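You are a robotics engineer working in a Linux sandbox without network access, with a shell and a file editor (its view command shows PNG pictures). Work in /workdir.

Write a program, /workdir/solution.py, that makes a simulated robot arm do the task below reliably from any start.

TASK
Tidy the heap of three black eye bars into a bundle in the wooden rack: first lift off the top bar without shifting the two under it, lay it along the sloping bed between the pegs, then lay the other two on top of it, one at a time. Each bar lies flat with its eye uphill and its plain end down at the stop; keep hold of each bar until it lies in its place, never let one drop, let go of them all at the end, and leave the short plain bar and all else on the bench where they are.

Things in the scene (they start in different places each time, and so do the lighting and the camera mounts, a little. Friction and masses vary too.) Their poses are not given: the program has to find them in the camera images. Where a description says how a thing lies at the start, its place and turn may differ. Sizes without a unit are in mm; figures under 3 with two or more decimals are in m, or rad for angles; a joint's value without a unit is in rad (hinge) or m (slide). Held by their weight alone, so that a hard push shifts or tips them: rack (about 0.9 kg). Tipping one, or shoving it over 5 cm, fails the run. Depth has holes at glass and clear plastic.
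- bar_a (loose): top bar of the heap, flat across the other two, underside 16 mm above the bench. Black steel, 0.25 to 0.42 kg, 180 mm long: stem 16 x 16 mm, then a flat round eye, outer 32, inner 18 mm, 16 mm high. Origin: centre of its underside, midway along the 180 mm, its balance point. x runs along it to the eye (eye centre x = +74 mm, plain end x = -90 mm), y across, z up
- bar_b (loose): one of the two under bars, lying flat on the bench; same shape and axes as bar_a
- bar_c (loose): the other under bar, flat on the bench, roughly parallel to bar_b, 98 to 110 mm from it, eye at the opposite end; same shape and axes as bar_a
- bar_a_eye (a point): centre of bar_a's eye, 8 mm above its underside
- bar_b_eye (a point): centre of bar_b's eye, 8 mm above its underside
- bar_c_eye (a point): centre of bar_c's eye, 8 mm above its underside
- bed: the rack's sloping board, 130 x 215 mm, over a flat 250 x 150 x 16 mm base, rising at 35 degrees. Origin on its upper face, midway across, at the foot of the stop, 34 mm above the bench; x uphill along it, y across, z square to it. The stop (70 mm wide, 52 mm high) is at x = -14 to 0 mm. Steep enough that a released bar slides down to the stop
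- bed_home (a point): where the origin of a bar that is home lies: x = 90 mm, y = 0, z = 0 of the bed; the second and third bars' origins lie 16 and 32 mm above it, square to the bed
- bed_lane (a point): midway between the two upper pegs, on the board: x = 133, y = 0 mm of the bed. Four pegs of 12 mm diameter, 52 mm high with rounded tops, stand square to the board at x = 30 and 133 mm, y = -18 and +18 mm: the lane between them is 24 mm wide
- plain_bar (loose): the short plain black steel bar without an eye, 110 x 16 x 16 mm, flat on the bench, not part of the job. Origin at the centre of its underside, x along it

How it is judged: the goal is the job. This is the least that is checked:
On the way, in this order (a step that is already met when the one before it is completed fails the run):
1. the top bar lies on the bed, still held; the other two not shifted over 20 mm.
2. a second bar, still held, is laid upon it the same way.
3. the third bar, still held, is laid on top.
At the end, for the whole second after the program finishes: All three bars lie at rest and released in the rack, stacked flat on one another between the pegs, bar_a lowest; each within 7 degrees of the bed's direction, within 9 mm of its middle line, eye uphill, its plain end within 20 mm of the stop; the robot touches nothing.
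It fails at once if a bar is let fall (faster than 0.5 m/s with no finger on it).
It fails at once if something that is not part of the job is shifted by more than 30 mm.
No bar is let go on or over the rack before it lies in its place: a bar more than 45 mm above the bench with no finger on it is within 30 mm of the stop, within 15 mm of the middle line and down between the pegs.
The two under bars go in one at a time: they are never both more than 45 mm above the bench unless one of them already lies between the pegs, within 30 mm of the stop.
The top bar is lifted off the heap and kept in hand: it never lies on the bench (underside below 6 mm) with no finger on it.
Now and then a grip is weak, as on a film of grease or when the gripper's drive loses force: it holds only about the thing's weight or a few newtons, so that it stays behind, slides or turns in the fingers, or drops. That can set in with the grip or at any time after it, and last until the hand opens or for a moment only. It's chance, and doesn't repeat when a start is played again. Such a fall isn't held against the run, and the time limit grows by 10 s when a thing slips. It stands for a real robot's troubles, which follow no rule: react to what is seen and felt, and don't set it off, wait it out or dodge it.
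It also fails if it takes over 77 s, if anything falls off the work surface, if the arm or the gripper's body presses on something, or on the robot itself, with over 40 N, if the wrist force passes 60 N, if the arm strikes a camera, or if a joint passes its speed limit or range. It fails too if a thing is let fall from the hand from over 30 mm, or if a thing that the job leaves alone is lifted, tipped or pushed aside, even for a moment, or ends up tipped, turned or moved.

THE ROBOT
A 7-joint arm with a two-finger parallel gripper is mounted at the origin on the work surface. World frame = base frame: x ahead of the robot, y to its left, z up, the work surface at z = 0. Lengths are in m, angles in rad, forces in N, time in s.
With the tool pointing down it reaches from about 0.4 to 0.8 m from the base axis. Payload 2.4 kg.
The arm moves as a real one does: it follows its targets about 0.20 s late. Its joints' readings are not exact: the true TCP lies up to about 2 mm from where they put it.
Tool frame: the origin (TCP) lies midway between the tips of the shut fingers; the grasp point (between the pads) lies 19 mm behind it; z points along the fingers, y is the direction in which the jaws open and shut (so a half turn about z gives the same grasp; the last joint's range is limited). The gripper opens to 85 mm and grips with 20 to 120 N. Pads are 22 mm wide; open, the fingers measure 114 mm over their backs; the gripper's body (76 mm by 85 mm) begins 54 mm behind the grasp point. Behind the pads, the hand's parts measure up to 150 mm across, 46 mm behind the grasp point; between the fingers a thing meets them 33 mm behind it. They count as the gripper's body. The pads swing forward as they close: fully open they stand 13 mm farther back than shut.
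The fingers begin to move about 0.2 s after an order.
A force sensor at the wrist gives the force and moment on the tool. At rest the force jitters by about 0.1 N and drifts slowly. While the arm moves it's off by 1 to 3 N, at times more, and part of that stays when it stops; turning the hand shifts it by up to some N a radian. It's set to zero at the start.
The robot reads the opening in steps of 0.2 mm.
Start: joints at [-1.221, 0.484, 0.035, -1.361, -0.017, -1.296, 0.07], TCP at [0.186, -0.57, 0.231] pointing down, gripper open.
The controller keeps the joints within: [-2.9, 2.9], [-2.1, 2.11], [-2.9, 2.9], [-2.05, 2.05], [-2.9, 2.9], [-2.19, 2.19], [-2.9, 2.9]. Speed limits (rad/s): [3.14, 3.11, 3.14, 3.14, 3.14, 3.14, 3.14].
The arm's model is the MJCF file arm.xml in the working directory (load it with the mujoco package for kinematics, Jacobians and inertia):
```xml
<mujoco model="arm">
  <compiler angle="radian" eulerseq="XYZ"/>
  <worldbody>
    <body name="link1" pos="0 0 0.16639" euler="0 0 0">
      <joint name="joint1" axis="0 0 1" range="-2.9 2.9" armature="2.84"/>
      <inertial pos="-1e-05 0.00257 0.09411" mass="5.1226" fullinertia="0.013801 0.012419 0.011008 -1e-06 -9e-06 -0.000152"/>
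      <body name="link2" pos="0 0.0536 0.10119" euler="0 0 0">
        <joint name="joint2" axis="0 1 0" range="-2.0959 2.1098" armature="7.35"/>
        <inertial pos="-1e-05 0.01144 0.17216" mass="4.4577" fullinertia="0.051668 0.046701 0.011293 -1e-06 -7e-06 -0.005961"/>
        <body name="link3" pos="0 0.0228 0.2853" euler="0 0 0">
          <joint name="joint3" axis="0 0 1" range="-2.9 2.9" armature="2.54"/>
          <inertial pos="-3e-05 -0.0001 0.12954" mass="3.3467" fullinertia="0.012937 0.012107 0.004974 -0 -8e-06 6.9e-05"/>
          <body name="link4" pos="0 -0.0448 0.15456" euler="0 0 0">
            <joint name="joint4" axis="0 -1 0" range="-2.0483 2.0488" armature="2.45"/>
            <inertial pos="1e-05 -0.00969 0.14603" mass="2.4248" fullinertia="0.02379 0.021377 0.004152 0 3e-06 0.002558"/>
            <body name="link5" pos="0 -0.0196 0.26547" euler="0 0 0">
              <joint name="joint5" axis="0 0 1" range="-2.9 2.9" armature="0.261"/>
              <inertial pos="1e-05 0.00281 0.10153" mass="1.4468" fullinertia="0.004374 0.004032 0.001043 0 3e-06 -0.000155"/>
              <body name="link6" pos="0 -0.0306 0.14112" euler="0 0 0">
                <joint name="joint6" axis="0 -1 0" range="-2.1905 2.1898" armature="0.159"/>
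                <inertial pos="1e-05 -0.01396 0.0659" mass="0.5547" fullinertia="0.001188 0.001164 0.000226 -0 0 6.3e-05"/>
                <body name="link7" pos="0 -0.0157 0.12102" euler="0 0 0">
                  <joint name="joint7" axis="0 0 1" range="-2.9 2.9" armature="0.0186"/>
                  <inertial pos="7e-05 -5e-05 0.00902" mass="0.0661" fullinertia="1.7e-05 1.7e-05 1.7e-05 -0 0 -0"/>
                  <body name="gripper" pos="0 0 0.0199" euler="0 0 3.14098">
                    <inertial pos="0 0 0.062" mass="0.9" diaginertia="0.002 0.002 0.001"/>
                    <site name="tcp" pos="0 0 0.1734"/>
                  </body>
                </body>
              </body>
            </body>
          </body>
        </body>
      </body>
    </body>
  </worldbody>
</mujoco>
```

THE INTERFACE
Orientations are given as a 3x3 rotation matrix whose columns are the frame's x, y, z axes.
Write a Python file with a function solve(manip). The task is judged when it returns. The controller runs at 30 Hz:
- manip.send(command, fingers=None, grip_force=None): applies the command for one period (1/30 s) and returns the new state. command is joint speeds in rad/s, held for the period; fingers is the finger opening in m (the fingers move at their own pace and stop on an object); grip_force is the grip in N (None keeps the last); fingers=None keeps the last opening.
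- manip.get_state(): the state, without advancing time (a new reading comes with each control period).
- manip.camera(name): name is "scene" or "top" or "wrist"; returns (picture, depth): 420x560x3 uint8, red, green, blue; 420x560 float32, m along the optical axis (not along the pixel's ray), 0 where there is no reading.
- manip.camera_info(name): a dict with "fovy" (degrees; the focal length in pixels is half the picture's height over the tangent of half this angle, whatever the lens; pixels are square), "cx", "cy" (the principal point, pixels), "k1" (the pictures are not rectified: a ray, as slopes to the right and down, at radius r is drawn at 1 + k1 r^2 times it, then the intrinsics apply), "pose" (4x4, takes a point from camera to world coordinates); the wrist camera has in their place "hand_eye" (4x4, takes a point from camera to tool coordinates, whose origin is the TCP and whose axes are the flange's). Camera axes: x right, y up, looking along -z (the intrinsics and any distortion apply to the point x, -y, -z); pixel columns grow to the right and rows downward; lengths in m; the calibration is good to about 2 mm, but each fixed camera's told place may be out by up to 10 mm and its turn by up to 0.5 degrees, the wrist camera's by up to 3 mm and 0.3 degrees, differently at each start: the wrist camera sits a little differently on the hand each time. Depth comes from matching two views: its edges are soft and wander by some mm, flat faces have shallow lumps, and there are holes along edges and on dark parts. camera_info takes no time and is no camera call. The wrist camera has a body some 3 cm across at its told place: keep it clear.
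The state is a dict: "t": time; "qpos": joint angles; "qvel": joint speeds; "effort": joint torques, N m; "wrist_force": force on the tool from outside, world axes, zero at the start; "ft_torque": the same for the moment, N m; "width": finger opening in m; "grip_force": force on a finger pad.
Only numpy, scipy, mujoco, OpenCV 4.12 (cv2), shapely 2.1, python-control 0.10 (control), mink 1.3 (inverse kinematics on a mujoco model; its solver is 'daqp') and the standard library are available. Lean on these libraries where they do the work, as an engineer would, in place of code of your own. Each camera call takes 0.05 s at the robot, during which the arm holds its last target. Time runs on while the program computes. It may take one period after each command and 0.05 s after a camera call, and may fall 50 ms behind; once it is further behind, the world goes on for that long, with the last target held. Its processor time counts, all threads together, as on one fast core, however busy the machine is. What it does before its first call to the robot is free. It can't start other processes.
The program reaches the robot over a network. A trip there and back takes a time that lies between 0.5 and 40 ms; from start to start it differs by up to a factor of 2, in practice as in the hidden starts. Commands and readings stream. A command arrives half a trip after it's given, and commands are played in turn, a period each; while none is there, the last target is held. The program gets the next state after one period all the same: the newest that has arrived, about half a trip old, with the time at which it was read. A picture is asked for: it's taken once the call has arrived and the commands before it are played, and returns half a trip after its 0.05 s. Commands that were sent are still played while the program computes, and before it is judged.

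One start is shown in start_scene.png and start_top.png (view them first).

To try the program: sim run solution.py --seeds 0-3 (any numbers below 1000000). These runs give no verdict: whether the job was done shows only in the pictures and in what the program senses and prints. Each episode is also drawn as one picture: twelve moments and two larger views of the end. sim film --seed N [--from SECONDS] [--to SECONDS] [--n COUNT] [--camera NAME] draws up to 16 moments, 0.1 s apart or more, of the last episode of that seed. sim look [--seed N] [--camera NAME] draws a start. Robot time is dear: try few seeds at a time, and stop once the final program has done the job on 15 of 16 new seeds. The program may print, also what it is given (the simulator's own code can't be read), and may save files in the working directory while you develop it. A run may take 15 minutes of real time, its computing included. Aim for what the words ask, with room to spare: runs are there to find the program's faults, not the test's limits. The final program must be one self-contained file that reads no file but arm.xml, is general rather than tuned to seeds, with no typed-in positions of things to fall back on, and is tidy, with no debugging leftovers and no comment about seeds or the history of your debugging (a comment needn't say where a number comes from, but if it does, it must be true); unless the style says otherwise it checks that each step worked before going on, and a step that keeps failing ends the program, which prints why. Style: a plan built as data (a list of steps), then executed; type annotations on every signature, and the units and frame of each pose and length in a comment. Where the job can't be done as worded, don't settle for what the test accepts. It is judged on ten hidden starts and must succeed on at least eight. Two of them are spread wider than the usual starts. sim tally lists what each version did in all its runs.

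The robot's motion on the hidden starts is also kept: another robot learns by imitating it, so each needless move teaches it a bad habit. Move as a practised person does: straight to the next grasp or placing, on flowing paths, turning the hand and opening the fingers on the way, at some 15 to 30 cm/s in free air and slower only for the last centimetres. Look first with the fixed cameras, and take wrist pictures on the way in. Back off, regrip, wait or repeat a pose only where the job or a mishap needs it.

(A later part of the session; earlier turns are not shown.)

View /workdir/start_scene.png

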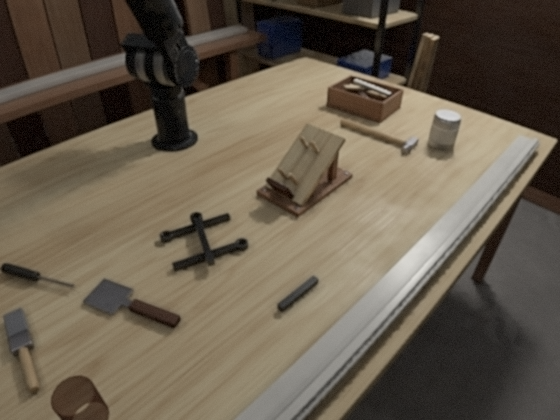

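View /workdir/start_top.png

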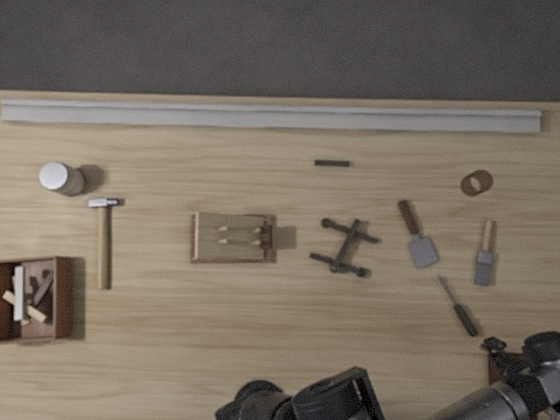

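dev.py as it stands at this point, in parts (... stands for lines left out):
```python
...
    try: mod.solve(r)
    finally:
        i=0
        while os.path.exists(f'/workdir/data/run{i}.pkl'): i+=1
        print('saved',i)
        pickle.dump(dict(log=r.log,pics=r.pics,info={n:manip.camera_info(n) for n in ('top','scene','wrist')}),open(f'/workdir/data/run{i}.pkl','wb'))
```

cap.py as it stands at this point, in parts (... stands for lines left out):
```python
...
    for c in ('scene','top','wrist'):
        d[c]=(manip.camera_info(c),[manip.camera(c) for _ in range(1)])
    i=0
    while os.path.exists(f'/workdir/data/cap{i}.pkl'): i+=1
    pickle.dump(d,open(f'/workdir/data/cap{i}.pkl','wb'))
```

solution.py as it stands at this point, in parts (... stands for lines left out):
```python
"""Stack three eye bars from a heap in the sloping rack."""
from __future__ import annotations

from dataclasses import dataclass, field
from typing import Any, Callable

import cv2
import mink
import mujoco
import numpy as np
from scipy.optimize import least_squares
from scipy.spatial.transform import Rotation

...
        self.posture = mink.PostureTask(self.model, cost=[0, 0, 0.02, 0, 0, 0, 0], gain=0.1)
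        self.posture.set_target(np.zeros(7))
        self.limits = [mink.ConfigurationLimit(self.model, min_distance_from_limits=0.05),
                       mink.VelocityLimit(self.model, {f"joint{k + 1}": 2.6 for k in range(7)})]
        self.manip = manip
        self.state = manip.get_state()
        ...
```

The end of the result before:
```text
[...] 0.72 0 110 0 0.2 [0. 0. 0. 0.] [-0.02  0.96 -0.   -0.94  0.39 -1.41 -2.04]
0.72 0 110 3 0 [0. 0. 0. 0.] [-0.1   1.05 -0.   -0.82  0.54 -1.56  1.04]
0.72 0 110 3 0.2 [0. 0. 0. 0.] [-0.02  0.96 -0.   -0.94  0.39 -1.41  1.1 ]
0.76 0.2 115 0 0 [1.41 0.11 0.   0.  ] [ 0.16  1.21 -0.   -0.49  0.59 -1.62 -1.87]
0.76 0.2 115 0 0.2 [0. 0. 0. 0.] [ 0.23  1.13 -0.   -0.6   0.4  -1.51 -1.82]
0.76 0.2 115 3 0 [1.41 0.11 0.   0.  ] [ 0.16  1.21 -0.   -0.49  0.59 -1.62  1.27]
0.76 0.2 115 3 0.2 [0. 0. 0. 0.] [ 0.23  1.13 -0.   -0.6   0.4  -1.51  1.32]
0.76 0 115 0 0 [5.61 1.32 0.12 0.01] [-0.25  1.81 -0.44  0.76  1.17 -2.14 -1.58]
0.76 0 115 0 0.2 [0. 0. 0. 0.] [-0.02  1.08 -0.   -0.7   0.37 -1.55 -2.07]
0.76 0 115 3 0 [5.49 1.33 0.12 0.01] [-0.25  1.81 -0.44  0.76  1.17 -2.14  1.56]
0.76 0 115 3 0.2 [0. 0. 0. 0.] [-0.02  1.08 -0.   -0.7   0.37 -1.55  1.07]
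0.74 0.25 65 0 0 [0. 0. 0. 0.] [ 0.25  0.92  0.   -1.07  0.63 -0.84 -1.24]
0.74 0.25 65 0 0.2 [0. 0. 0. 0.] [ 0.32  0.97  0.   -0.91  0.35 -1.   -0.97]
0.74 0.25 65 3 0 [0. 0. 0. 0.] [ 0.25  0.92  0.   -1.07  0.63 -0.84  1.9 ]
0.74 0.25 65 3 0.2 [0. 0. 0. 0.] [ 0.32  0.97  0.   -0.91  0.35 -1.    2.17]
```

```bash
cd /workdir; cat > solution.py <<'E'
"""Stack three eye bars from a heap in the sloping rack.

Lengths are in m, angles in rad, forces in N, times in s. A pose is a 4x4 matrix; "A<-B" takes
points from frame B to frame A. The frames:
  world  the robot's base: x ahead, y left, z up, the bench at z = 0
  tool   origin at the TCP, z along the fingers, y across the jaws, x towards the wrist camera
  bar    origin at the middle of the stem, half way up; x towards the eye, z along the eye's hole
  bed    origin on the board at the foot of the stop; x uphill, z square to the board
The hand is steered in "coordinates", six numbers in the world frame: the TCP's x, y, z (m), the
x, y of the rotation vector that leans the hand out of the vertical (rad), and its spin (rad).
"""
from __future__ import annotations

from collections import Counter, deque
from dataclasses import dataclass
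from itertools import product
from typing import Any, Callable

import cv2
import mink
import mujoco
import numpy as np
from scipy.interpolate import CubicHermiteSpline
from scipy.optimize import least_squares
from scipy.spatial.transform import Rotation

Array = np.ndarray
Shape = Callable[[Array], Array]  # points (n x 3, m, own frame) -> signed distances (m)

DT = 1 / 30              # s, control period
LAG = 0.2                # s, by which the arm follows its target
EXPOSURE = 0.05          # s, from a picture to the state that follows the camera call
BAR = 0.016              # m, width and height of a bar's stem
HALF = 0.090             # m, half a bar's length
EYE_X = 0.074            # m, centre of the eye, bar frame
SLOPE = np.radians(35)   # rad, of the bed
BED_Z = 0.034            # m, the bed's origin above the bench
GRIP_DEPTH = 0.005       # m, fingertips below the bar's axis, so that they clear what it lies on
OPENING = 0.040          # m, between the open fingers
GRIP = 60.0              # N
STANDOFF = 0.12          # m, from a grasp back along the fingers, where the way in begins
ABOVE = 0.110            # m, bed z of the bar's underside where the way into the rack begins
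GATE = 0.064             # m, bed z of the bar's underside when it is lined up over the pegs
BLEND = 0.35             # s, overlap of successive strokes
TRIES = 5                # per bar

DOWN = np.diag([1.0, -1.0, -1.0])        # world<-tool rotation, fingers down, no spin
UP = np.array([0, 0, 1.0, 0, 0, 0])      # a rise of 1 m, in coordinates
ON_BENCH, UPRIGHT, ANY_WAY = (0, 1, 5), (0, 1, 2, 5), (0, 1, 2, 3, 4, 5)  # freedoms of a fit


class Mishap(Exception):
    """A step went wrong in a way that another try may mend."""


class Failure(Exception):
    """The job cannot go on."""


# ------------------------------------------------------------------------------------ geometry

def frame(rotation: Array, position: Any) -> Array:
    pose = np.eye(4)
    pose[:3, :3], pose[:3, 3] = rotation, position
    return pose


def shift(x: float, y: float, z: float) -> Array:
    return frame(np.eye(3), (x, y, z))


def turn(x: float, y: float, z: float) -> Array:
    """The pose that only turns, by this rotation vector (rad)."""
    return frame(cv2.Rodrigues(np.array([x, y, z], float))[0], (0, 0, 0))


def apply(pose: Array, points: Array) -> Array:
    """Points of frame B in frame A, for a pose A<-B."""
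    return points @ pose[:3, :3].T + pose[:3, 3]


def local(pose: Array, points: Array) -> Array:
    """Points of frame A in frame B, for a pose A<-B."""
    return (points - pose[:3, 3]) @ pose[:3, :3]


def heading(pose: Array) -> float:
    """Direction of the pose's x axis about the world's z (rad)."""
    return float(np.arctan2(pose[1, 0], pose[0, 0]))


def bed_pose(position: Any, uphill: float) -> Array:
    """World<-bed, from its origin (m, world) and heading (rad)."""
    return shift(*position) @ turn(0, 0, uphill) @ turn(0, -SLOPE, 0)


def coordinates(tool: Array) -> Array:
    """Coordinates of a world<-tool pose, the spin within half a turn of the arm's bearing."""
    axis = np.array([tool[1, 2], -tool[0, 2]])
    sine = np.linalg.norm(axis)
    lean = axis * np.arctan2(sine, -tool[2, 2]) / max(sine, 1e-9)
    bearing = np.arctan2(tool[1, 3], tool[0, 3])
    return np.r_[tool[:3, 3], lean, bearing + heading(turn(0, 0, -bearing) @ turn(*-lean, 0) @ tool)]


def tool_pose(at: Array) -> Array:
    """World<-tool at these coordinates."""
    return turn(*at[3:5], 0) @ turn(0, 0, at[5]) @ frame(DOWN, (0, 0, 0)) + np.pad(at[:3, None], ((0, 1), (3, 0)))


def twist_cost(at: Array, *neighbours: Array) -> float:
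    """Spin (rad) between these coordinates and their neighbours; huge beyond the wrist's range."""
    beyond = abs(at[5] - np.arctan2(at[1], at[0])) > 2.65
    return sum(abs(at[5] - other[5]) for other in neighbours) + 100.0 * beyond


def solid(*gaps: Array) -> Array:
    """Signed distance to a solid, from the gaps (m) to its faces along square directions."""
    gap = np.stack(gaps)
    return np.sqrt((np.maximum(gap, 0) ** 2).sum(0)) + np.minimum(gap.max(0), 0)


def bar_shape(points: Array) -> Array:
    x, y, z = points.T
    stem = solid(np.abs(x + 0.0135) - 0.0765, np.abs(y) - BAR / 2)
    ring = np.abs(np.hypot(x - EYE_X, y) - 0.0125) - 0.0035
    return solid(np.minimum(stem, ring), np.abs(z) - BAR / 2)


def rack_shape(points: Array) -> Array:
    """Board, stop and pegs, in the bed frame."""
    x, y, z = points[:, 0], np.abs(points[:, 1]), points[:, 2]
    board = solid(np.abs(x - 0.0925) - 0.1075, y - 0.065, np.abs(z + 0.006) - 0.006)
    stop = solid(np.abs(x + 0.007) - 0.007, y - 0.035, np.abs(z - 0.026) - 0.026)
    along = np.minimum(np.abs(x - 0.030), np.abs(x - 0.133))
    pegs = np.sqrt(along ** 2 + (y - 0.018) ** 2 + (z - np.clip(z, 0, 0.046)) ** 2) - 0.006
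    return np.minimum(np.minimum(board, stop), pegs)


def base_shape(points: Array) -> Array:
    """The rack's base and the room between it and the board, in the bed frame."""
    x, y, z = apply(bed_pose((0, 0, BED_Z), 0), points).T
    ends = np.abs(x - 0.092) - 0.125
    return np.minimum(solid(ends, np.abs(y) - 0.075, z - 0.016),
                      solid(np.abs(x - 0.085) - 0.1, np.abs(y) - 0.065, points[:, 2]))


def hand_shape(points: Array, opening: float) -> Array:
    """Fingers, knuckles, body and camera with all that is behind them, in the tool frame."""
    x, y, z = points[:, 0], np.abs(points[:, 1]), points[:, 2]
    fingers = solid(np.abs(x) - 0.012, np.abs(y - opening / 2 - 0.007) - 0.007, z)
    knuckles = solid(np.abs(x) - 0.019, y - opening / 2 - 0.035, z + 0.045)
    body = solid(np.abs(x) - 0.040, y - 0.075, z + 0.065)
    camera = solid(np.hypot(x - 0.083, y) - 0.025, z + 0.120)
    return np.minimum.reduce([fingers, knuckles, body, camera])


# Points (m, bed frame) on the parts of the rack that stand out: pegs and stop, and the board's rim.
RACK_POSTS = np.array([(x, y, z) for x in (0.025, 0.035, 0.128, 0.138) for y in (-0.018, 0.018) for z in (0.02, 0.05)]
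                      + [(x, y, 0.052) for x in (-0.014, 0) for y in np.linspace(-0.035, 0.035, 6)])
RACK_OUTLINE = np.r_[RACK_POSTS, [(0.2, y, 0) for y in np.linspace(-0.065, 0.065, 9)],
                     [(x, y, 0) for x in np.linspace(0, 0.2, 13) for y in (-0.065, 0.065)]]
# Points (m, bar frame) inside the steel, along the stem and round the eye.
BAR_CORE = np.array([(x, 0, 0) for x in np.linspace(-0.085, 0.055, 14)]
                    + [(EYE_X + 0.0125 * np.cos(a), 0.0125 * np.sin(a), 0) for a in np.arange(12) * np.pi / 6])


def thin(points: Array, count: int) -> Array:
    return points[::len(points) // count + 1]


def fit(shape: Shape, pose: Array, points: Array, free: tuple[int, ...], noise: float) -> Array:
    """Move a world<-shape pose in its free directions until the world points lie on the shape."""
    def moved(step: Array) -> Array:
        twist = np.zeros(6)
        twist[list(free)] = step
        return frame(turn(*twist[3:] * 10)[:3, :3] @ pose[:3, :3], pose[:3, 3] + twist[:3])

    def residual(step: Array) -> Array:
        return shape(local(moved(step), points))

    if len(points) < 30:
        return pose
    return moved(least_squares(residual, np.zeros(len(free)), loss="cauchy", f_scale=noise,
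                               x_scale=0.01, ftol=1e-3, max_nfev=15).x)


def fit_plane(points: Array, bands: tuple[float, ...]) -> tuple[Array, Array]:
    """(a, b, c) of z = a x + b y + c through most points, and which lie within the last band (m)."""
    basis = np.c_[points[:, :2], np.ones(len(points))]
    plane, near = np.zeros(3), np.ones(len(points), bool)
    for band in bands:
        plane = np.linalg.lstsq(basis[near], points[near, 2], rcond=None)[0]
        near = np.abs(basis @ plane - points[:, 2]) < band
    return plane, near


# ------------------------------------------------------------------------------------- cameras

class Lens:
    """A camera's rays, and its mount: world<-camera, or tool<-camera for the wrist."""

    def __init__(self, info: dict[str, Any]) -> None:
        self.focal = 210 / np.tan(np.radians(info["fovy"]) / 2)  # px
        self.centre, self.k1 = np.array([info["cx"], info["cy"]]), info["k1"]
        self.mount = info["pose"] if "pose" in info else info["hand_eye"]
        u, v = np.meshgrid((np.arange(560) - info["cx"]) / self.focal, (np.arange(420) - info["cy"]) / self.focal)
        stretch = np.ones_like(u)
        for _ in range(6):
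            stretch = 1 + self.k1 * (u * u + v * v) / stretch ** 2
        self.rays = np.stack([u / stretch, -v / stretch, -np.ones_like(u)], -1)


class View:
    """One picture; `points` are its readings (m, world), `bench` the plane the bench shows in it."""

    def __init__(self, lens: Lens, shot: tuple[Array, Array], tool: Array, stride: int) -> None:
        self.lens, self.tool, self.camera = lens, tool, tool @ lens.mount
        self.picture, self.depth = shot
        depth = self.depth[::stride, ::stride]
        self.points = apply(self.camera, lens.rays[::stride, ::stride][depth > 0] * depth[depth > 0][:, None])
        low = thin(self.points[np.abs(self.points[:, 2]) < 0.025], 3000)
        low = low[np.abs(low[:, 2] - np.median(low[:, 2])) < 0.01] if len(low) > 300 else low[:0]
        self.bench = fit_plane(low, (0.006, 0.004, 0.003))[0] if len(low) else np.zeros(3)

    def height(self, points: Array) -> Array:
        """Of world points above the bench (m)."""
        return points[..., 2] - points[..., :2] @ self.bench[:2] - self.bench[2]

    def pixels(self, points: Array) -> tuple[Array, Array, Array]:
        """Rows and columns at which world points are drawn, and which of them are in the picture."""
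        seen = local(self.camera, points)
        slopes = seen[:, :2] * (1, -1) / np.maximum(-seen[:, 2:], 1e-3)
        square = (slopes ** 2).sum(1, keepdims=True)
        pixel = np.round(self.lens.centre + self.lens.focal * slopes * (1 + self.lens.k1 * square)).astype(int)
        inside = ((pixel >= 0) & (pixel < (560, 420))).all(1) & (square[:, 0] < 2)
        return np.clip(pixel[:, 1], 0, 419), np.clip(pixel[:, 0], 0, 559), inside

    def support(self, bar: Array) -> float:
        """Share of a world<-bar pose that the depth shows, less thrice the share it sees through."""
        core = apply(bar, BAR_CORE)
        rows, columns, inside = self.pixels(core)
        depth = self.depth[rows, columns]
        gap = bar_shape(local(bar, apply(self.camera, self.lens.rays[rows, columns] * depth[:, None])))
        read = inside & (depth > 0)
        shown = read & (np.abs(gap) < 0.003)
        through = read & ~shown & (depth > -local(self.camera, core)[:, 2])
        return float(shown.mean() - 3 * through.mean())


# ------------------------------------------------------------------ first look, the top camera

CELL = 0.004                      # m, of the height map
CORNER = np.array([0.2, -0.7])    # m, world x, y of the map's first cell
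GRID = (175, 350)                 # cells; the map covers the arm's reach


def cells(points: Array) -> tuple[Array, Array]:
    """Flat map index of the world points that fall on the map, and which those are."""
    index = np.round((points[:, :2] - CORNER) / CELL).astype(int)
    inside = ((index >= 0) & (index < GRID)).all(1)
    return np.ravel_multi_index(index[inside].T, GRID), inside


def height_map(points: Array) -> Array:
    """Mean z (m) of the world points in each cell, small holes filled from around."""
    index, inside = cells(points)
    total = np.bincount(index, points[inside, 2], GRID[0] * GRID[1]).reshape(GRID)
    count = np.bincount(index, minlength=GRID[0] * GRID[1]).reshape(GRID).astype(float)
    around = cv2.GaussianBlur(total, (5, 5), 1) / (cv2.GaussianBlur(count, (5, 5), 1) + 1e-9)
    return np.where(count > 0, total / np.maximum(count, 1), around)


def find_rack(points: Array) -> Array:
    """World<-bed: the largest raised patch of the world points that has the bed's slope."""
    heights = height_map(points)
    _, labels, stats, _ = cv2.connectedComponentsWithStats(((heights > 0.05) & (heights < 0.17)).astype(np.uint8))
    index, inside = cells(points)
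    points, label = points[inside], labels.ravel()[index]
    for k in np.argsort(-stats[1:, cv2.CC_STAT_AREA])[:6] + 1:
        patch = points[(label == k) & (points[:, 2] > 0.04)]
        plane, near = fit_plane(patch, (0.02, 0.01, 0.006, 0.005))
        if near.sum() > 600 and abs(np.arctan(np.hypot(*plane[:2])) - SLOPE) < 0.12:
            middle = bed_pose(patch[near].mean(0), np.arctan2(plane[1], plane[0]))
            bed = middle @ shift((BED_Z - middle[2, 3]) / np.sin(SLOPE), 0, 0)
            return fit(rack_shape, bed, thin(patch, 1500), ON_BENCH, 0.003)
    raise Failure("the top camera shows no rack")


def bar_templates() -> dict[float, Array]:
    """For each heading (rad), a map kernel that weighs a bar's outline against its surroundings."""
    x, y = (np.indices((53, 53)) - 26) * CELL
    points = np.c_[x.ravel(), y.ravel(), np.zeros(x.size)]
    templates = {}
    for angle in np.radians(np.arange(0, 360, 6)):
        gap = bar_shape(local(turn(0, 0, angle), points)).reshape(x.shape)
        body, rim = np.clip(0.5 - gap / CELL, 0, 1), (gap > 0.003) & (gap < 0.012)
        templates[angle] = (body / body.sum() - rim / rim.sum()).astype(np.float32)
    return templates


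TEMPLATES = bar_templates()


def match_bar(evidence: Array, places: Array, angles: list[float], z: float) -> Array:
    """World<-bar, at height z (m), that best suits a map of evidence whose cells lie at `places`."""
    matches = []
    for angle in angles:
        scores = cv2.filter2D(evidence.astype(np.float32), -1, TEMPLATES[angle], borderType=cv2.BORDER_CONSTANT)
        _, score, _, (column, row) = cv2.minMaxLoc(scores)
        matches.append((score, angle, *places[row, column, :2]))
    score, angle, x, y = max(matches)
    if score < 0.25:
        raise Failure("the top camera shows no heap of three bars")
    return shift(x, y, z) @ turn(0, 0, angle)


def find_heap(view: View, points: Array, bed: Array) -> list[Array]:
    """World<-bar of the top bar, then of the under bars, the one nearer the rack first."""
    on_bed = local(bed, points)
    heights = height_map(points[(base_shape(on_bed) > 0.012) & (rack_shape(on_bed) > 0.02)])
    places = np.dstack([*(CORNER[:, None, None] + CELL * np.indices(GRID)), heights])
    rows, columns, _ = view.pixels(places.reshape(-1, 3))
    grey = view.picture[rows, columns].mean(1).reshape(GRID)
    dark = np.clip((1.0 - grey / np.median(grey)) / 0.25, 0.3, 1)
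    top = match_bar(dark * np.exp(-((heights - 2 * BAR) / 0.009) ** 2), places, list(TEMPLATES), 1.5 * BAR)

    row, column = np.maximum(np.round((top[:2, 3] - CORNER) / CELL).astype(int) - 35, 0)
    window = np.s_[row:row + 71, column:column + 71]
    lower, places = np.clip(heights[window] / BAR, 0, 1), places[window]
    crossing = [angle for angle in TEMPLATES if abs(np.cos(angle - heading(top))) < 0.7]
    bars = [top]
    for _ in range(2):
        covered = bar_shape(local(bars[-1], places.reshape(-1, 3)) * (1, 1, 0)) < 0.006
        lower[covered.reshape(lower.shape)] = 0.2
        bars.append(match_bar(lower, places, crossing, BAR / 2))
    return [top, *sorted(bars[1:], key=lambda bar: np.linalg.norm(bar[:3, 3] - bed[:3, 3]))]


# ------------------------------------------------------------- close looks, the wrist camera

def is_flat(bar: Array) -> bool:
    return bool(bar[2, 2] > np.cos(0.06))


def things(view: View, centre: Array, radius: float) -> Array:
    """The world points within a radius (m) of a world point that are neither bench nor hand."""
    points = view.points[view.height(view.points) > 0.005]
    points = points[np.linalg.norm(points[:, :2] - centre[:2], axis=1) < radius]
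    return points[local(view.tool, points)[:, 2] > 0.012]


def off_rack(points: Array, bed: Array) -> Array:
    on_bed = local(bed, points)
    return points[(rack_shape(on_bed) > 0.004) & (base_shape(on_bed) > 0.004)]


def refine_bar(points: Array, bar: Array, reach: float, free: tuple[int, ...]) -> Array:
    """World<-bar fitted to the world points, from a guess that is out by less than `reach` (m)."""
    for band, noise in ((reach, 0.004), (0.004, 0.001)):
        bar = fit(bar_shape, bar, thin(points[bar_shape(local(bar, points)) < band], 800), free, noise)
    return bar


def see_bar(view: View, guess: Array, bed: Array) -> Array:
    """World<-bar of the lying bar that is about at `guess`, whichever end its eye is at."""
    points = off_rack(things(view, guess[:3, 3], 0.13), bed)
    if is_flat(guess):
        points = points[np.abs(view.height(points) - guess[2, 3] - 0.005) < 0.008]
        guess = shift(*guess[:3, 3]) @ turn(0, 0, heading(guess))
    for start in (guess, guess @ turn(0, 0, np.pi)):
        bar = refine_bar(points, start, 0.025, UPRIGHT) if is_flat(guess) else refine_bar(points, start, 0.008, ANY_WAY)
        if view.support(bar) > 0.5:
            return bar
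    raise Mishap("the bar is not where it was expected")


def search_bars(view: View, bed: Array, centre: Array) -> list[Array]:
    """World<-bar of every bar around a world point, however it lies, the fullest seen first."""
    points = off_rack(things(view, centre, 0.35), bed)
    points = points[np.unique(np.round(points / 0.003), axis=0, return_index=True)[1]]
    left, found, random = thin(points, 3000), [], np.random.default_rng(0)
    for _ in range(7):
        if len(left) < 60:
            break
        first, second = left[random.integers(len(left), size=(2, 1500))]
        length = np.linalg.norm(second - first, axis=1)
        pairs = np.flatnonzero((length > 0.07) & (length < 0.18))[:200]
        if not len(pairs):
            break
        spokes = left - (first + second)[pairs, None] / 2
        along = np.einsum("lpi,li->lp", spokes, (second - first)[pairs] / length[pairs, None])
        aside = np.sqrt(np.maximum((spokes ** 2).sum(2) - along ** 2, 0)) + (np.abs(along) > 0.13)
        best = np.argmax((aside < 0.010).sum(1) - ((aside > 0.012) & (aside < 0.022)).sum(1))
        bar = max(bars_along(left[aside[best] < 0.014], points), key=view.support)
        left = left[aside[best] >= 0.014]
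        if view.support(bar) > 0.5 and not any(apart(bar, other) < 0.012 for other in found):
            found.append(bar @ turn(np.pi * (bar[2, 2] < 0), 0, 0))
    return found


def bars_along(strip: Array, points: Array) -> list[Array]:
    """World<-bar fits to the points, for each way in which a bar may lie along a strip of them."""
    middle = strip.mean(0)
    axis = np.linalg.svd(strip - middle, full_matrices=False)[2][0]
    line = shift(*middle) @ turn(0, 0, np.arctan2(axis[1], axis[0])) @ turn(0, -np.arcsin(axis[2]), 0)
    low, high = np.percentile((strip - middle) @ axis, (0.5, 99.5))
    centres = [(low + high) / 2] if abs(high - low - 2 * HALF) < 0.015 else [low + HALF, high - HALF]
    points = points[np.linalg.norm(points - middle, axis=1) < 0.16]
    return [refine_bar(points, line @ shift(x, 0, -0.005) @ turn(0, 0, end) @ turn(roll, 0, 0), 0.008, ANY_WAY)
            for x, end, roll in product(centres, (0, np.pi), (0, np.pi / 2))]


def apart(bar: Array, other: Array) -> float:
    """How far (m) the ends of two bars, both in one frame, lie from each other at most."""
    return float(np.linalg.norm(bar[:3, 3] - other[:3, 3]) + HALF * np.linalg.norm(np.cross(bar[:3, 0], other[:3, 0])))


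def see_rack(view: View, guess: Array) -> Array:
    """World<-bed, from a guess that is out by up to some 20 mm."""
    bed = bed_pose(guess[:3, 3], heading(guess))
    bed[2, 3] += BED_Z - view.height(bed[:3, 3])
    x, y, z = local(bed, view.points).T
    points = view.points[(np.abs(x - 0.095) < 0.14) & (np.abs(y) < 0.095) & (np.abs(z - 0.022) < 0.042)]
    points = points[view.height(points) > 0.028]
    for band, noise, free in ((0.02, 0.004, ON_BENCH), (0.006, 0.002, UPRIGHT), (0.003, 0.001, ANY_WAY)):
        on_bed = local(bed, points)
        near = (rack_shape(on_bed) < band) & ((np.abs(on_bed[:, 1]) > 0.010) | (on_bed[:, 0] < 0))
        face = (np.abs(on_bed[:, 2]) < 0.012) & (np.abs(on_bed[:, 1]) < 0.05) & (on_bed[:, 0] < 0.185)
        bed = fit(rack_shape, bed, np.r_[thin(points[near & face], 300), thin(points[near & ~face], 700)], free, noise)
    on_bed = local(bed, points)
    tops = on_bed[(np.abs(rack_shape(on_bed)) < 0.002) & (on_bed[:, 2] > 0.04) & (on_bed[:, 0] > 0.01)]
    if len(tops) < 15 or abs(np.arcsin(bed[2, 0]) - SLOPE) > 0.06:
        raise Mishap("the rack is not where it was expected")
    return bed


def see_held(view: View, expected: Array) -> Array:
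    """Tool<-bar of the bar in the fingers, which may have slid or pivoted from the expected pose.

    The pose is as the wrist camera sees it, so the error of the camera's mount drops out when
    the bar is lined up with a rack seen by the same camera.
    """
    points = local(view.tool, view.points)
    points = points[(np.abs(points[:, 1]) < 0.0125) & (np.abs(points[:, 0]) < 0.13) & (np.abs(points[:, 2]) < 0.07)]
    ridge = thin(points[np.abs(points[:, 1]) < 0.005], 600)
    pitches = np.radians(np.arange(-60, 61))
    offsets = np.outer(np.sin(pitches), ridge[:, 0]) + np.outer(np.cos(pitches), ridge[:, 2])
    votes = np.array([np.histogram(row, 20, (-0.038, 0.002))[0] for row in offsets])
    best, level = np.unravel_index(np.argmax(votes[:, 1:] + votes[:, :-1]), (len(pitches), 19))
    face = ridge[np.abs(offsets[best] + 0.036 - 0.002 * level) < 0.0025]
    if len(face) < 40:
        raise Mishap("the bar cannot be seen in the fingers")
    slope, z = np.polyfit(face[:, 0], face[:, 2], 1)
    upper = shift(0, 0, z) @ turn(0, -np.arctan(slope), 0)  # tool<-the bar's upper face
    face = local(upper, points)
    face = face[np.abs(face[:, 2]) < 0.0015]
    side = np.percentile(face[(np.abs(face[:, 0]) > 0.018) & (face[:, 0] < 0.055), 1], (5, 95)).mean()
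    near_end, far_end = np.percentile(face[np.abs(face[:, 1] - side) < 0.006, 0], (0.5, 99.5))
    end_shown = view.pixels(apply(view.tool @ upper, np.array([[far_end + 0.004, side, 0]])))[2][0]
    middle = far_end - HALF if end_shown else max(near_end + HALF, far_end + 0.01 - HALF)
    square = frame(np.round(expected[:3, :3]), (middle, side, BAR / 2))
    return upper @ square


# -------------------------------------------------------------------------------------- motion

@dataclass
class Stroke:
    """A smooth change of the coordinates. Strokes that overlap in time add up to a flowing path."""
    change: Array     # coordinates
    start: float      # s, on the arm's clock
    duration: float   # s

    def made(self, clock: float) -> Array:
        s = min(max((clock - self.start) / self.duration, 0.0), 1.0)
        return self.change * s * s * (3 - 2 * s)


def stroke_time(change: Array) -> float:
    """Duration (s) in which a stroke peaks at 0.3 m/s, 2 rad/s of spin and 0.9 rad/s of lean."""
    return max(0.4, np.linalg.norm(change[:3]) / 0.2, abs(change[5]) / 1.35, np.linalg.norm(change[3:5]) / 0.6)


class Arm:
    """Plays strokes through inverse kinematics, and reads the robot's senses."""

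    def __init__(self, manip: Any) -> None:
        model = mujoco.MjModel.from_xml_path("arm.xml")
        model.jnt_range[3, 1] = -0.25  # rad; the elbow never straightens
        self.target, self.sensed = mink.Configuration(model), mink.Configuration(model)
        self.reach = mink.FrameTask("tcp", "site", position_cost=1.0, orientation_cost=0.3, lm_damping=1e-3)
        self.elbow_up = mink.PostureTask(model, cost=[0, 0, 0.02, 0, 0, 0, 0], gain=0.1)
        self.elbow_up.set_target(np.zeros(7))
        self.limits = [mink.ConfigurationLimit(model, min_distance_from_limits=0.04),
                       mink.VelocityLimit(model, {f"joint{k + 1}": 2.5 for k in range(7)})]
        self.manip = manip
        self.wrist = Lens(manip.camera_info("wrist"))
        self.state = manip.get_state()
        self.target.update(self.state["qpos"])
        self.origin = coordinates(self.tool())  # where the strokes start from
        self.strokes: list[Stroke] = []
        self.clock = 0.0                        # s of motion played
        self.fingers = OPENING                  # m, ordered opening
        self.forces: deque[Array] = deque([self.state["wrist_force"]], maxlen=6)  # N, world

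    def tool(self, joints: Array | None = None) -> Array:
        """World<-tool at these joint angles, or as last read."""
        self.sensed.update(self.state["qpos"] if joints is None else joints)
        return self.sensed.get_transform_frame_to_world("tcp", "site").as_matrix()

    def aim(self, clock: float) -> Array:
        """Coordinates that the strokes give at this time."""
        return self.origin + sum(stroke.made(clock) for stroke in self.strokes)

    def goal(self) -> Array:
        return self.aim(np.inf)

    def holding(self) -> bool:
        return self.fingers == 0 and self.state["width"] > 0.009

    def felt(self) -> Array:
        """Wrist force (N, world), averaged over the last few readings."""
        return np.mean(self.forces, axis=0)

    def go(self, goal: Array, least: float = 0.0, start: float = 0.0) -> float:
        """Add a stroke to these coordinates that takes at least `least` (s); returns when it ends."""
        change, start = goal - self.goal(), max(start, self.clock)
        self.strokes.append(Stroke(change, start, max(least, stroke_time(change))))
        return start + self.strokes[-1].duration

    def halt(self, at: Array) -> None:
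        self.origin, self.strokes = at, []

    def brake(self) -> None:
        """Come to rest along the present path."""
        for pace in np.linspace(0.85, 0.1, 6):
            self.tick(pace)
        self.halt(self.aim(self.clock))

    def tick(self, pace: float = 1.0) -> None:
        self.clock += pace * DT
        self.reach.set_target(mink.SE3.from_matrix(tool_pose(self.aim(self.clock))))
        speeds = mink.solve_ik(self.target, [self.reach, self.elbow_up], DT, "daqp", damping=1e-5, limits=self.limits)
        self.target.integrate_inplace(speeds, DT)
        self.state = self.manip.send(speeds, fingers=self.fingers, grip_force=GRIP)
        self.forces.append(self.state["wrist_force"])

    def run(self, until: float, knock: float = 25.0) -> None:
        """Play on to a time, watching for a lost bar and for a sudden force over `knock` (N)."""
        while self.clock < until - DT / 2:
            self.tick()
            if self.fingers == 0 and not self.holding():
                self.brake()
                raise Mishap("the bar slipped out of the fingers")
            if np.linalg.norm(self.forces[-1] - self.forces[0]) > knock:
                self.halt(self.aim(self.clock - 2 * LAG))
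                raise Mishap("the hand or the bar ran into something")

    def touch_down(self, direction: Array, level: float) -> None:
        """Creep along a world direction until the bar bears, due when the TCP is `level` (m) along it."""
        free, step = self.felt(), np.r_[direction, 0, 0, 0] * 0.010 * DT
        while True:
            self.origin = self.origin + step
            self.run(self.clock + DT)
            short = level - self.tool()[:3, 3] @ direction
            if (free - self.state["wrist_force"]) @ direction > (2.5 if short < 0.002 else 7.0):
                self.halt(self.aim(self.clock) - step * 0.7 * LAG / DT)
                return
            if short < -0.012:
                raise Mishap("the bar found nothing to lie on")

    def look(self) -> View:
        """A wrist picture, with the hand's pose at the moment it was taken."""
        before, shot = self.state, self.manip.camera("wrist")
        self.state = after = self.manip.get_state()
        joints = after["qpos"]
        if after["t"] > before["t"]:
            path = CubicHermiteSpline(*([before[key], after[key]] for key in ("t", "qpos", "qvel")))
            joints = path(max(after["t"] - EXPOSURE, before["t"]))
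        return View(self.wrist, shot, self.tool(joints), 2)


# ----------------------------------------------------------------------------------------- job

def holds(bar: Array) -> list[Array]:
    """The two tool<-bar poses that take a world<-bar by its middle, square to its uppermost face."""
    faces = [turn(k * np.pi / 2, 0, 0) for k in range(4)]
    face = max(faces, key=lambda roll: (bar @ roll)[2, 2])
    return [np.linalg.inv(face @ turn(0, 0, spin) @ frame(DOWN, (0, 0, -GRIP_DEPTH))) for spin in (0, np.pi)]


def hand_at(bar: Array, held: Array, back: float = 0.0) -> Array:
    """Coordinates that hold a world<-bar as tool<-bar `held`, drawn `back` (m) along the fingers."""
    return coordinates(bar @ np.linalg.inv(held) @ shift(0, 0, -back))


def free_hold(view: View, bar: Array, held: Array) -> Array:
    """Tool<-bar like `held`, moved along the bar as little as gives the open fingers room."""
    points = things(view, bar[:3, 3], 0.12)
    points = points[bar_shape(local(bar, points)) > 0.004]
    options = [shift(x, 0, 0) @ held for x in (0, 0.01, -0.01, 0.02, -0.02, 0.035, -0.035, 0.05, -0.05)]
    for option in options:
        if (hand_shape(local(bar @ np.linalg.inv(option), points) - (0, 0, -0.002), OPENING) < 0.001).sum() < 20:
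            return option
    raise Mishap("there is no room for the fingers beside the bar")


class Job:
    """What is known of the scene, and the actions that the plan is made of."""

    def __init__(self, manip: Any) -> None:
        self.arm = Arm(manip)
        self.bed = np.eye(4)              # world<-bed
        self.bars: list[Array] = []       # world<-bar, as last seen lying, in the order of laying
        self.spots: list[Array] = []      # world<-bar, where each lay at the start
        self.held = np.eye(4)             # tool<-bar of the bar in hand
        self.registered = False           # whether the wrist camera has corrected the top one

    def in_rack(self, underside: float, gap: float) -> Array:
        """World<-bar in the lane, `underside` (m) above the board and `gap` (m) from the stop."""
        return self.bed @ shift(HALF + gap, 0, underside + BAR / 2)

    def survey(self, layer: int) -> None:
        """Find the rack and the heap with the top camera."""
        manip = self.arm.manip
        view = View(Lens(manip.camera_info("top")), manip.camera("top"), np.eye(4), 1)
        points = view.points[cells(view.points)[1]]
        points[:, 2] = view.height(points)
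        self.bed = find_rack(points)
        self.bars = find_heap(view, points, self.bed)
        self.spots = list(self.bars)

    def travel(self, goal: Array, delay: float = 0.0) -> float:
        """Add the strokes to these coordinates, as soon and as low as clears the rack; returns their end."""
        arm, outline = self.arm, apply(self.bed, RACK_OUTLINE)
        before, change = list(arm.strokes), goal - arm.goal()
        duration = stroke_time(change)

        def room(clock: float) -> float:
            points = local(tool_pose(arm.aim(clock)), outline)
            gap = hand_shape(points, OPENING).min()
            return min(gap, bar_shape(local(self.held, points)).min()) if arm.holding() else gap

        for wait, hop in ((0, 0), (0.2, 0), (0.2, 0.04), (0.4, 0.08), (0.7, 0.14)):  # s, m
            start = arm.clock + delay + wait
            arm.strokes = before + [Stroke(change, start, duration)]
            if hop:
                fall = max(duration / 2, stroke_time(hop * UP))
                arm.strokes += [Stroke(hop * UP, arm.clock + delay, fall),
                                Stroke(-hop * UP, start + duration / 2, fall)]
            if all(room(clock) > 0.014 for clock in start + duration * np.linspace(0.1, 0.95, 14)):
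                break
        return max(stroke.start + stroke.duration for stroke in arm.strokes[len(before):])

    def withdraw(self, distance: float) -> float:
        """Add a stroke (m) out of the rack or up from the bench; returns when it ends."""
        goal = self.arm.goal()
        x, y, _ = local(self.bed, goal[:3])
        way = self.bed[:3, 2] if -0.02 < x < 0.2 and abs(y) < 0.05 else UP[:3]
        return self.arm.go(goal + np.r_[way * distance, 0, 0, 0], 0.8)

    def reach(self, layer: int) -> None:
        """Bring the open fingers round the bar, correcting by a wrist picture on the way in."""
        arm, bar = self.arm, self.bars[layer]
        held = min(holds(bar), key=lambda option: twist_cost(
            hand_at(bar, option), arm.goal(), hand_at(self.in_rack(0, 0), option)))
        over = self.travel(hand_at(bar, held, STANDOFF))
        arm.go(hand_at(bar, held, 0.06), 0.8, over - BLEND)
        arm.run(over + 0.1)
        view = arm.look()
        bar = see_bar(view, bar, self.bed)
        held = min(holds(bar), key=lambda option: abs(hand_at(bar, option)[5] - arm.goal()[5]))
        self.held = free_hold(view, bar, held)
        bar[2, 3] = view.height(bar[:3, 3])
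        if not self.registered:
            error = shift(*(bar - self.bars[layer])[:2, 3], 0)
            self.bed, self.bars = error @ self.bed, [error @ other for other in self.bars]
            self.spots, self.registered = [bar, *self.bars[1:]], True
        self.bars[layer] = bar
        lined_up = arm.go(hand_at(bar, self.held, 0.06), 0.5)
        arm.run(arm.go(hand_at(bar, self.held), 0.8, lined_up - 0.45), knock=12.0)

    def grip(self, layer: int) -> None:
        """Close the fingers; open and close them again if the grip does not feel firm."""
        arm = self.arm
        for _ in range(3):
            arm.fingers, limit = 0.0, arm.clock + 0.9
            while arm.clock < limit and arm.state["grip_force"] < GRIP / 2:
                arm.tick()
            if arm.state["grip_force"] >= GRIP / 2 and 0.009 < arm.state["width"] < 0.020:
                return
            arm.fingers = OPENING
            arm.run(arm.clock + 0.4, knock=50.0)
        raise Mishap("the fingers get no firm grip on the bar")

    def carry(self, layer: int) -> None:
        """Lift the bar and swing it over the pegs, eye uphill."""
        arm = self.arm
        if abs(self.held[2, 2]) < 0.5:
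            raise Mishap("the bar lies on its side")
        self.withdraw(0.09)
        over = self.travel(hand_at(self.in_rack(ABOVE, 0.006), self.held), delay=0.25)
        arm.go(hand_at(self.in_rack(GATE, 0.006), self.held), 0.9, over - BLEND)
        arm.run(arm.clock + 0.5, knock=45.0)
        arm.run(over + 0.1, knock=12.0)

    def lay(self, layer: int) -> None:
        """Line the bar up with the lane by a wrist picture, and lower it until it lies in its place."""
        arm = self.arm
        for _ in range(2):
            view = arm.look()
            self.held = see_held(view, self.held)
            self.bed = see_rack(view, self.bed)
            place = self.in_rack(layer * BAR, 0.002) @ turn(np.pi * (self.held[2, 2] > 0), 0, 0)
            seat = hand_at(place, self.held)
            posts = local(tool_pose(seat), apply(self.bed, RACK_POSTS))
            if hand_shape(posts, OPENING).min() < 0.004 or abs(self.held[2, 0]) > 0.4 or self.held[0, 3] > 0.025:
                raise Mishap("the bar has shifted too far in the fingers")
            normal, uphill = np.r_[self.bed[:3, 2], 0, 0, 0], np.r_[self.bed[:3, 0], 0, 0, 0]
            gate = seat + (GATE - layer * BAR) * normal + 0.004 * uphill
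            lined_up = arm.go(gate, 0.45 + 10 * np.linalg.norm((gate - arm.goal())[:3]))
            low = arm.go(seat + 0.004 * normal, 0.9 - 0.1 * layer, lined_up - 0.25)
            arm.run(low - 0.2, knock=8.0)
            arm.touch_down(-normal[:3], -seat[:3] @ normal[:3])
            view = arm.look()
            self.held = see_held(view, self.held)
            if self.lies_home(view.tool @ self.held, layer):
                return
            arm.run(self.withdraw(GATE + 0.02 - layer * BAR) + LAG)
        raise Mishap("the bar does not settle in its place")

    def lies_home(self, bar: Array, layer: int) -> bool:
        """Whether a world<-bar pose is the place of this layer in the rack."""
        x, y, z = local(self.in_rack(layer * BAR, 0), bar[:3, 3])
        return bool(abs(x) < 0.008 and abs(y) < 0.005 and abs(z) < 0.004 and bar[:3, 0] @ self.bed[:3, 0] > np.cos(0.05))

    def release(self, layer: int) -> None:
        """Let go, draw the hand out of the rack, and see that the bar stays."""
        arm = self.arm
        arm.fingers = OPENING
        arm.run(arm.clock + 0.13)
        out = self.withdraw(0.10 - layer * BAR)
        arm.run(out - 0.3)
        view, home = arm.look(), self.in_rack(layer * BAR, 0)
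        bar = refine_bar(off_rack(things(view, home[:3, 3], 0.1), self.bed), home, 0.005, (0, 1, 2))
        if arm.state["width"] < 0.03 or view.support(bar) < 0.3 or not self.lies_home(bar, layer):
            arm.run(out)
            raise Mishap("the bar did not stay in its place")

    def finish(self, layer: int) -> None:
        self.arm.run(self.arm.clock + 0.3 + LAG)

    def put_back(self, layer: int) -> None:
        """Lay the bar down where it lay at the start, to take it anew; one on its side is rolled over."""
        arm = self.arm
        arm.run(self.withdraw(0.07) + LAG, knock=45.0)
        self.held = see_held(arm.look(), self.held)
        on_side = abs(self.held[2, 2]) < 0.5
        rolls = (0.8, np.pi + 0.8, -0.8, np.pi - 0.8) if on_side else (0, np.pi)
        poses = [shift(0, 0, 0.009 * on_side) @ self.spots[layer] @ turn(0, 0, spin) @ turn(roll, 0, 0)
                 for spin in (0, np.pi) for roll in rolls]
        options = [hand_at(pose, self.held) for pose in poses]
        down = min(options, key=lambda at: twist_cost(at, arm.goal()) + 10 * np.linalg.norm(at[3:5]))
        over = self.travel(down + 0.08 * UP)
        arm.run(arm.go(down + 0.012 * UP, 0.9, over - BLEND) - 0.1, knock=15.0)
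        arm.touch_down(-UP[:3], -down[2])
        if on_side:
            arm.run(arm.go(arm.goal() + 0.008 * UP))
        arm.fingers = 0.028
        arm.run(arm.clock + 0.3)

    def find_again(self, layer: int) -> None:
        """Look for the bar from above, first where the hand is, then on each side of the rack."""
        arm = self.arm
        arm.fingers = OPENING
        arm.run(arm.clock + 0.2, knock=50.0)
        here = arm.goal()
        if here[2] < 0.15:
            self.withdraw(0.08)
        middle = self.in_rack(0, 0)
        for spot in (here[:3], self.bars[layer][:3, 3], *apply(middle, np.array([[-0.15, 0.12, 0], [-0.15, -0.12, 0]])),
                     *apply(middle, np.array([[0.12, 0.15, 0], [0.12, -0.15, 0]]))):
            radius = np.linalg.norm(spot[:2])
            lookout = np.r_[spot[:2] * np.clip(radius, 0.42, 0.68) / radius, 0.24, 0, 0, arm.goal()[5]]
            bearing = np.arctan2(lookout[1], lookout[0])
            lookout[5] = np.clip(lookout[5], bearing - 2.6, bearing + 2.6)
            arm.run(self.travel(lookout, delay=0.2) + LAG)
            if self.identify(arm.look(), spot, layer):
                return
        raise Failure("the bar cannot be found again")

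    def identify(self, view: View, spot: Array, layer: int) -> bool:
        """Tell this layer's bar from the others around a world point; whether it is in the picture."""
        if view.pixels(apply(self.bed, RACK_POSTS))[2].mean() > 0.7:
            try:
                self.bed = see_rack(view, self.bed)
            except Mishap:
                print("The rack is partly hidden; keeping its last pose.")
        found = [bar for bar in search_bars(view, self.bed, spot)
                 if not any(apart(bar, self.in_rack(k * BAR, 0)) < 0.011 for k in range(layer))]
        for bar in found:
            bar[2, 3] = view.height(bar[:3, 3])
        for waiting in range(layer + 1, len(self.bars)):
            gaps = [apart(bar, self.bars[waiting]) for bar in found]
            if gaps and min(gaps) < 0.04:
                self.bars[waiting] = found.pop(int(np.argmin(gaps)))
        if found:
            self.bars[layer] = max(found, key=lambda bar: bar[2, 3])
        return bool(found)

    def recover(self, layer: int) -> None:
        """After a mishap: end with an empty hand, knowing where the bar lies."""
        for _ in range(3):
            try:
                if self.arm.holding():
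                    self.put_back(layer)
                self.find_again(layer)
                return
            except Mishap as mishap:
                print(f"While recovering, {mishap}.")
        raise Failure("recovery keeps going wrong")


@dataclass(frozen=True)
class Step:
    action: Callable[[Job, int], None]
    layer: int  # the bar's place in the stack, 0 lowest


def build_plan() -> list[Step]:
    per_bar = (Job.reach, Job.grip, Job.carry, Job.lay, Job.release)
    return [Step(Job.survey, 0), *(Step(action, layer) for layer in range(3) for action in per_bar), Step(Job.finish, 2)]


def execute(plan: list[Step], job: Job) -> None:
    """Do the steps in turn; after a mishap, recover and reach for the same bar again."""
    mishaps: Counter[int] = Counter()
    index = 0
    while index < len(plan):
        step = plan[index]
        try:
            step.action(job, step.layer)
            index += 1
        except Mishap as mishap:
            print(f"{job.arm.state['t']:.1f} s, bar {step.layer + 1}, {step.action.__name__}: {mishap}.")
            mishaps[step.layer] += 1
            if mishaps[step.layer] == TRIES:
                raise Failure(f"bar {step.layer + 1} went wrong {TRIES} times, last because {mishap}") from mishap
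            job.recover(step.layer)
            index = plan.index(Step(Job.reach, step.layer))


def solve(manip: Any) -> None:
    try:
        execute(build_plan(), Job(manip))
        print("The three bars lie stacked in the rack.")
    except Failure as failure:
        print(f"Stopped: {failure}.")
E
cat > dev.py <<'E'
import pickle, os, sys, numpy as np, types, time, json
src=open('/workdir/solution.py').read()
mod=types.ModuleType('sol'); sys.modules['sol']=mod; exec(compile(src,'solution.py','exec'),mod.__dict__)
np.set_printoptions(precision=1,suppress=True,linewidth=150)
FAULT=json.load(open('/workdir/fault.json')) if os.path.exists('/workdir/fault.json') else None
class Rec:
    def __init__(s,m): s.m=m; s.log=[]; s.pics=[]; s.ev=[]; s.open=None; s.done=set()
    def send(s,c,fingers=None,grip_force=None):
        if s.open is not None:
            s.open[0]-=1
            if -s.open[1]<s.open[0]<=0: fingers=s.open[2]
        st=s.m.send(c,fingers=fingers,grip_force=grip_force); s.log.append((np.array(c),fingers,st)); return st
    def get_state(s): return s.m.get_state()
    def camera_info(s,n): return s.m.camera_info(n)
    def camera(s,n):
        a=s.m.get_state(); r=s.m.camera(n); s.pics.append((n,r,a,s.m.get_state(),len(s.log))); return r
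R=[None]; J=[None]
def wrapstep(name):
    f=getattr(mod.Job,name)
    def g(job,layer):
        r=R[0]; J[0]=job
        r.ev.append((name,layer,len(r.pics),job.arm.state['t'],job.bed.copy(),[b.copy() for b in job.bars],job.held.copy()))
        if FAULT:
            for k,(n,l,ticks,dur,w) in enumerate(FAULT):
                if n==name and l==layer and k not in r.done: r.done.add(k); r.open=[ticks,dur,w]
        return f(job,layer)
    g.__name__=name; setattr(mod.Job,name,g)
for n in ('reach','grip','carry','lay','release','put_back','find_again'): wrapstep(n)
lh=mod.Job.lies_home
def lies(job,bar,layer):
    print(f"  {job.arm.state['t']:.1f} home{layer}",mod.local(job.in_rack(layer*.016,0),bar[:3,3])*1e3,'ang %.1f'%np.degrees(np.arccos(min(1,bar[:3,0]@job.bed[:3,0]))),'held',job.held[:3,3]*1e3,'p %.1f'%np.degrees(job.held[2,0]),'pic',len(R[0].pics)-1)
    return lh(job,bar,layer)
mod.Job.lies_home=lies
def solve(manip):
    r=R[0]=Rec(manip)
    try: mod.solve(r)
    finally:
        i=0
        while True:
            try: f=open(f'/workdir/data/run{i}.pkl','xb'); break
            except FileExistsError: i+=1
        print('saved',i)
        pickle.dump(dict(log=r.log,pics=r.pics,ev=r.ev,info={n:manip.camera_info(n) for n in ('top','scene','wrist')}),f); f.close()
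E
cat > t5.py <<'E'
from solution import *
import pickle,time
np.set_printoptions(precision=2,suppress=True,linewidth=150)
m=mujoco.MjModel.from_xml_path('arm.xml'); C=mink.Configuration(m)
def fk(q): C.update(q); return C.get_transform_frame_to_world('tcp','site').as_matrix()
def survey(info,shot):
    v=View(Lens(info),shot,np.eye(4),1); p=v.points[cells(v.points)[1]]; p[:,2]=v.height(p); bed=find_rack(p); return bed,find_heap(v,p,bed)
def load(i):
    d=pickle.load(open(f'data/run{i}.pkl','rb')); W=Lens(d['info']['wrist'])
    return d,lambda k: View(W,d['pics'][k][1],fk(d['pics'][k][2]['qpos']),2)
if __name__=='__main__':
  for i in range(12):
    d=pickle.load(open(f'data/cap{i}.pkl','rb')); bed,b=survey(d['top'][0],d['top'][1][0])
    print(i,np.linalg.norm((b[1]-b[2])[:3,3]).round(3),(b[1][:3,0]@b[2][:3,0]).round(2))
  d,V=load(0); bed,bars=survey(d['info']['top'],d['pics'][0][1])
  for k,l in ((1,0),(6,1),(11,2)):
    t=time.time(); v=V(k); b=see_bar(v,bars[l],bed); h=free_hold(v,b,holds(b)[0]); print(time.time()-t,v.support(b),v.support(b@turn(0,0,np.pi)),(b-bars[l])[:3,3]*1e3,h[:3,3])
  t=time.time(); f=search_bars(V(1),bed,bars[0][:3,3]); print(time.time()-t,[(V(1).support(b),b[:3,3],b[2,2]) for b in f])
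  for k in (3,4,5,8,9,10,13,14,15):
    t=time.time(); v=V(k); h=see_held(v,frame(DOWN,(0,0,0))); b=see_rack(v,bed); print(k,round(time.time()-t,3),h[:3,3]*1e3,np.degrees(h[2,0]).round(2),b[:3,3]*1e3,np.degrees([heading(b),np.arcsin(b[2,0]),b[2,1]]))
  ref=see_rack(V(3),bed); rg=np.random.default_rng(0)
  for k in (3,8):
   ref=see_rack(V(k),bed); e=[]
   for _ in range(30):
    try: e.append(np.linalg.norm((see_rack(V(k),shift(*rg.uniform(-.02,.02,2),0)@ref@turn(0,0,rg.uniform(-.05,.05)))-ref)[:3,3])*1e3)
    except Mishap: e.append(-1)
   print(np.array(e))
E
OMP_NUM_THREADS=1 python t5.py
```

```text
0 0.105 -0.99
1 0.1 -1.0
2 0.108 -1.0
3 0.097 -1.0
4 0.108 -1.0
5 0.099 -0.99
6 0.112 -0.99
7 0.103 -0.99
8 0.101 -1.0
9 0.105 -0.99
10 0.112 -0.99
11 0.105 -0.99
0.038581132888793945 0.9615384615384616 -0.07692307692307698 [ 7.92 -9.1   0.48] [ 0.    0.   -0.01]
0.042911529541015625 1.0 0.9615384615384616 [  2.68 -11.33   0.55] [ 0.01  0.   -0.01]
0.04551434516906738 1.0 0.9615384615384616 [  6.26 -17.88   0.4 ] [ 0.    0.   -0.01]
1.296966552734375 [(0.8846153846153846, array([ 0.57, -0.15,  0.01]), np.float64(0.9999659835067268)), (0.9230769230769231, array([ 0.54, -0.06,  0.01]), np.float64(0.9998206743303898)), (1.0, array([ 0.56, -0.11,  0.02]), np.float64(0.9999763918318358)), (0.8461538461538461, array([ 0.74, -0.13,  0.01]), np.float64(0.9999819677531157)), (0.8846153846153846, array([ 0.56, -0.11,  0.01]), np.float64(0.9999391549281077))]
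3 0.066 [-1.28 -3.03 -3.14] 0.3 [585.2  128.13  34.3 ] [107.78  34.96  -0.14]
4 0.067 [-1.3  -3.   -3.02] 0.31 [585.17 128.44  34.28] [107.99  35.05  -0.21]
5 0.077 [-1.26 -2.88 -3.18] 0.02 [584.38 127.7   34.49] [107.73  34.89  -0.08]
8 0.073 [-0.59 -3.06 -3.1 ] -0.12 [591.13 130.76  34.6 ] [108.4   35.13  -0.59]
9 0.063 [-0.61 -2.99 -3.22] -0.04 [590.05 130.38  34.58] [107.52  35.08  -0.11]
10 0.065 [-0.58 -2.89 -3.24] 0.01 [590.29 130.33  34.46] [108.02  35.12  -0.39]
13 0.062 [ 1.4  -2.99 -3.06] 0.12 [590.99 130.85  34.66] [108.11  35.12  -0.39]
14 0.067 [ 1.41 -3.05 -3.1 ] 0.08 [590.61 130.67  34.56] [107.72  35.13  -0.21]
15 0.059 [ 1.88 -2.79 -3.1 ] -0.23 [590.89 130.71  34.58] [108.7   35.13  -0.71]
[13.04 13.44  0.49  0.41 -1.   -1.    1.37  0.26  0.13  0.11  0.79  0.25  0.57  0.22  0.64 -1.   11.79  0.12 -1.   -1.   12.25  0.78  0.3   0.35
  0.16  0.18  0.36  0.63  0.47 -1.  ]
[ 0.22  0.42  0.3   0.33  0.15  0.25  0.14  0.13  0.11 -1.    0.28  0.36 -1.    0.09  0.23  0.42 -1.    0.25  0.3   0.24  0.01 -1.   -1.    0.15
  0.08  0.42  0.25 -1.    0.25  0.34]
```

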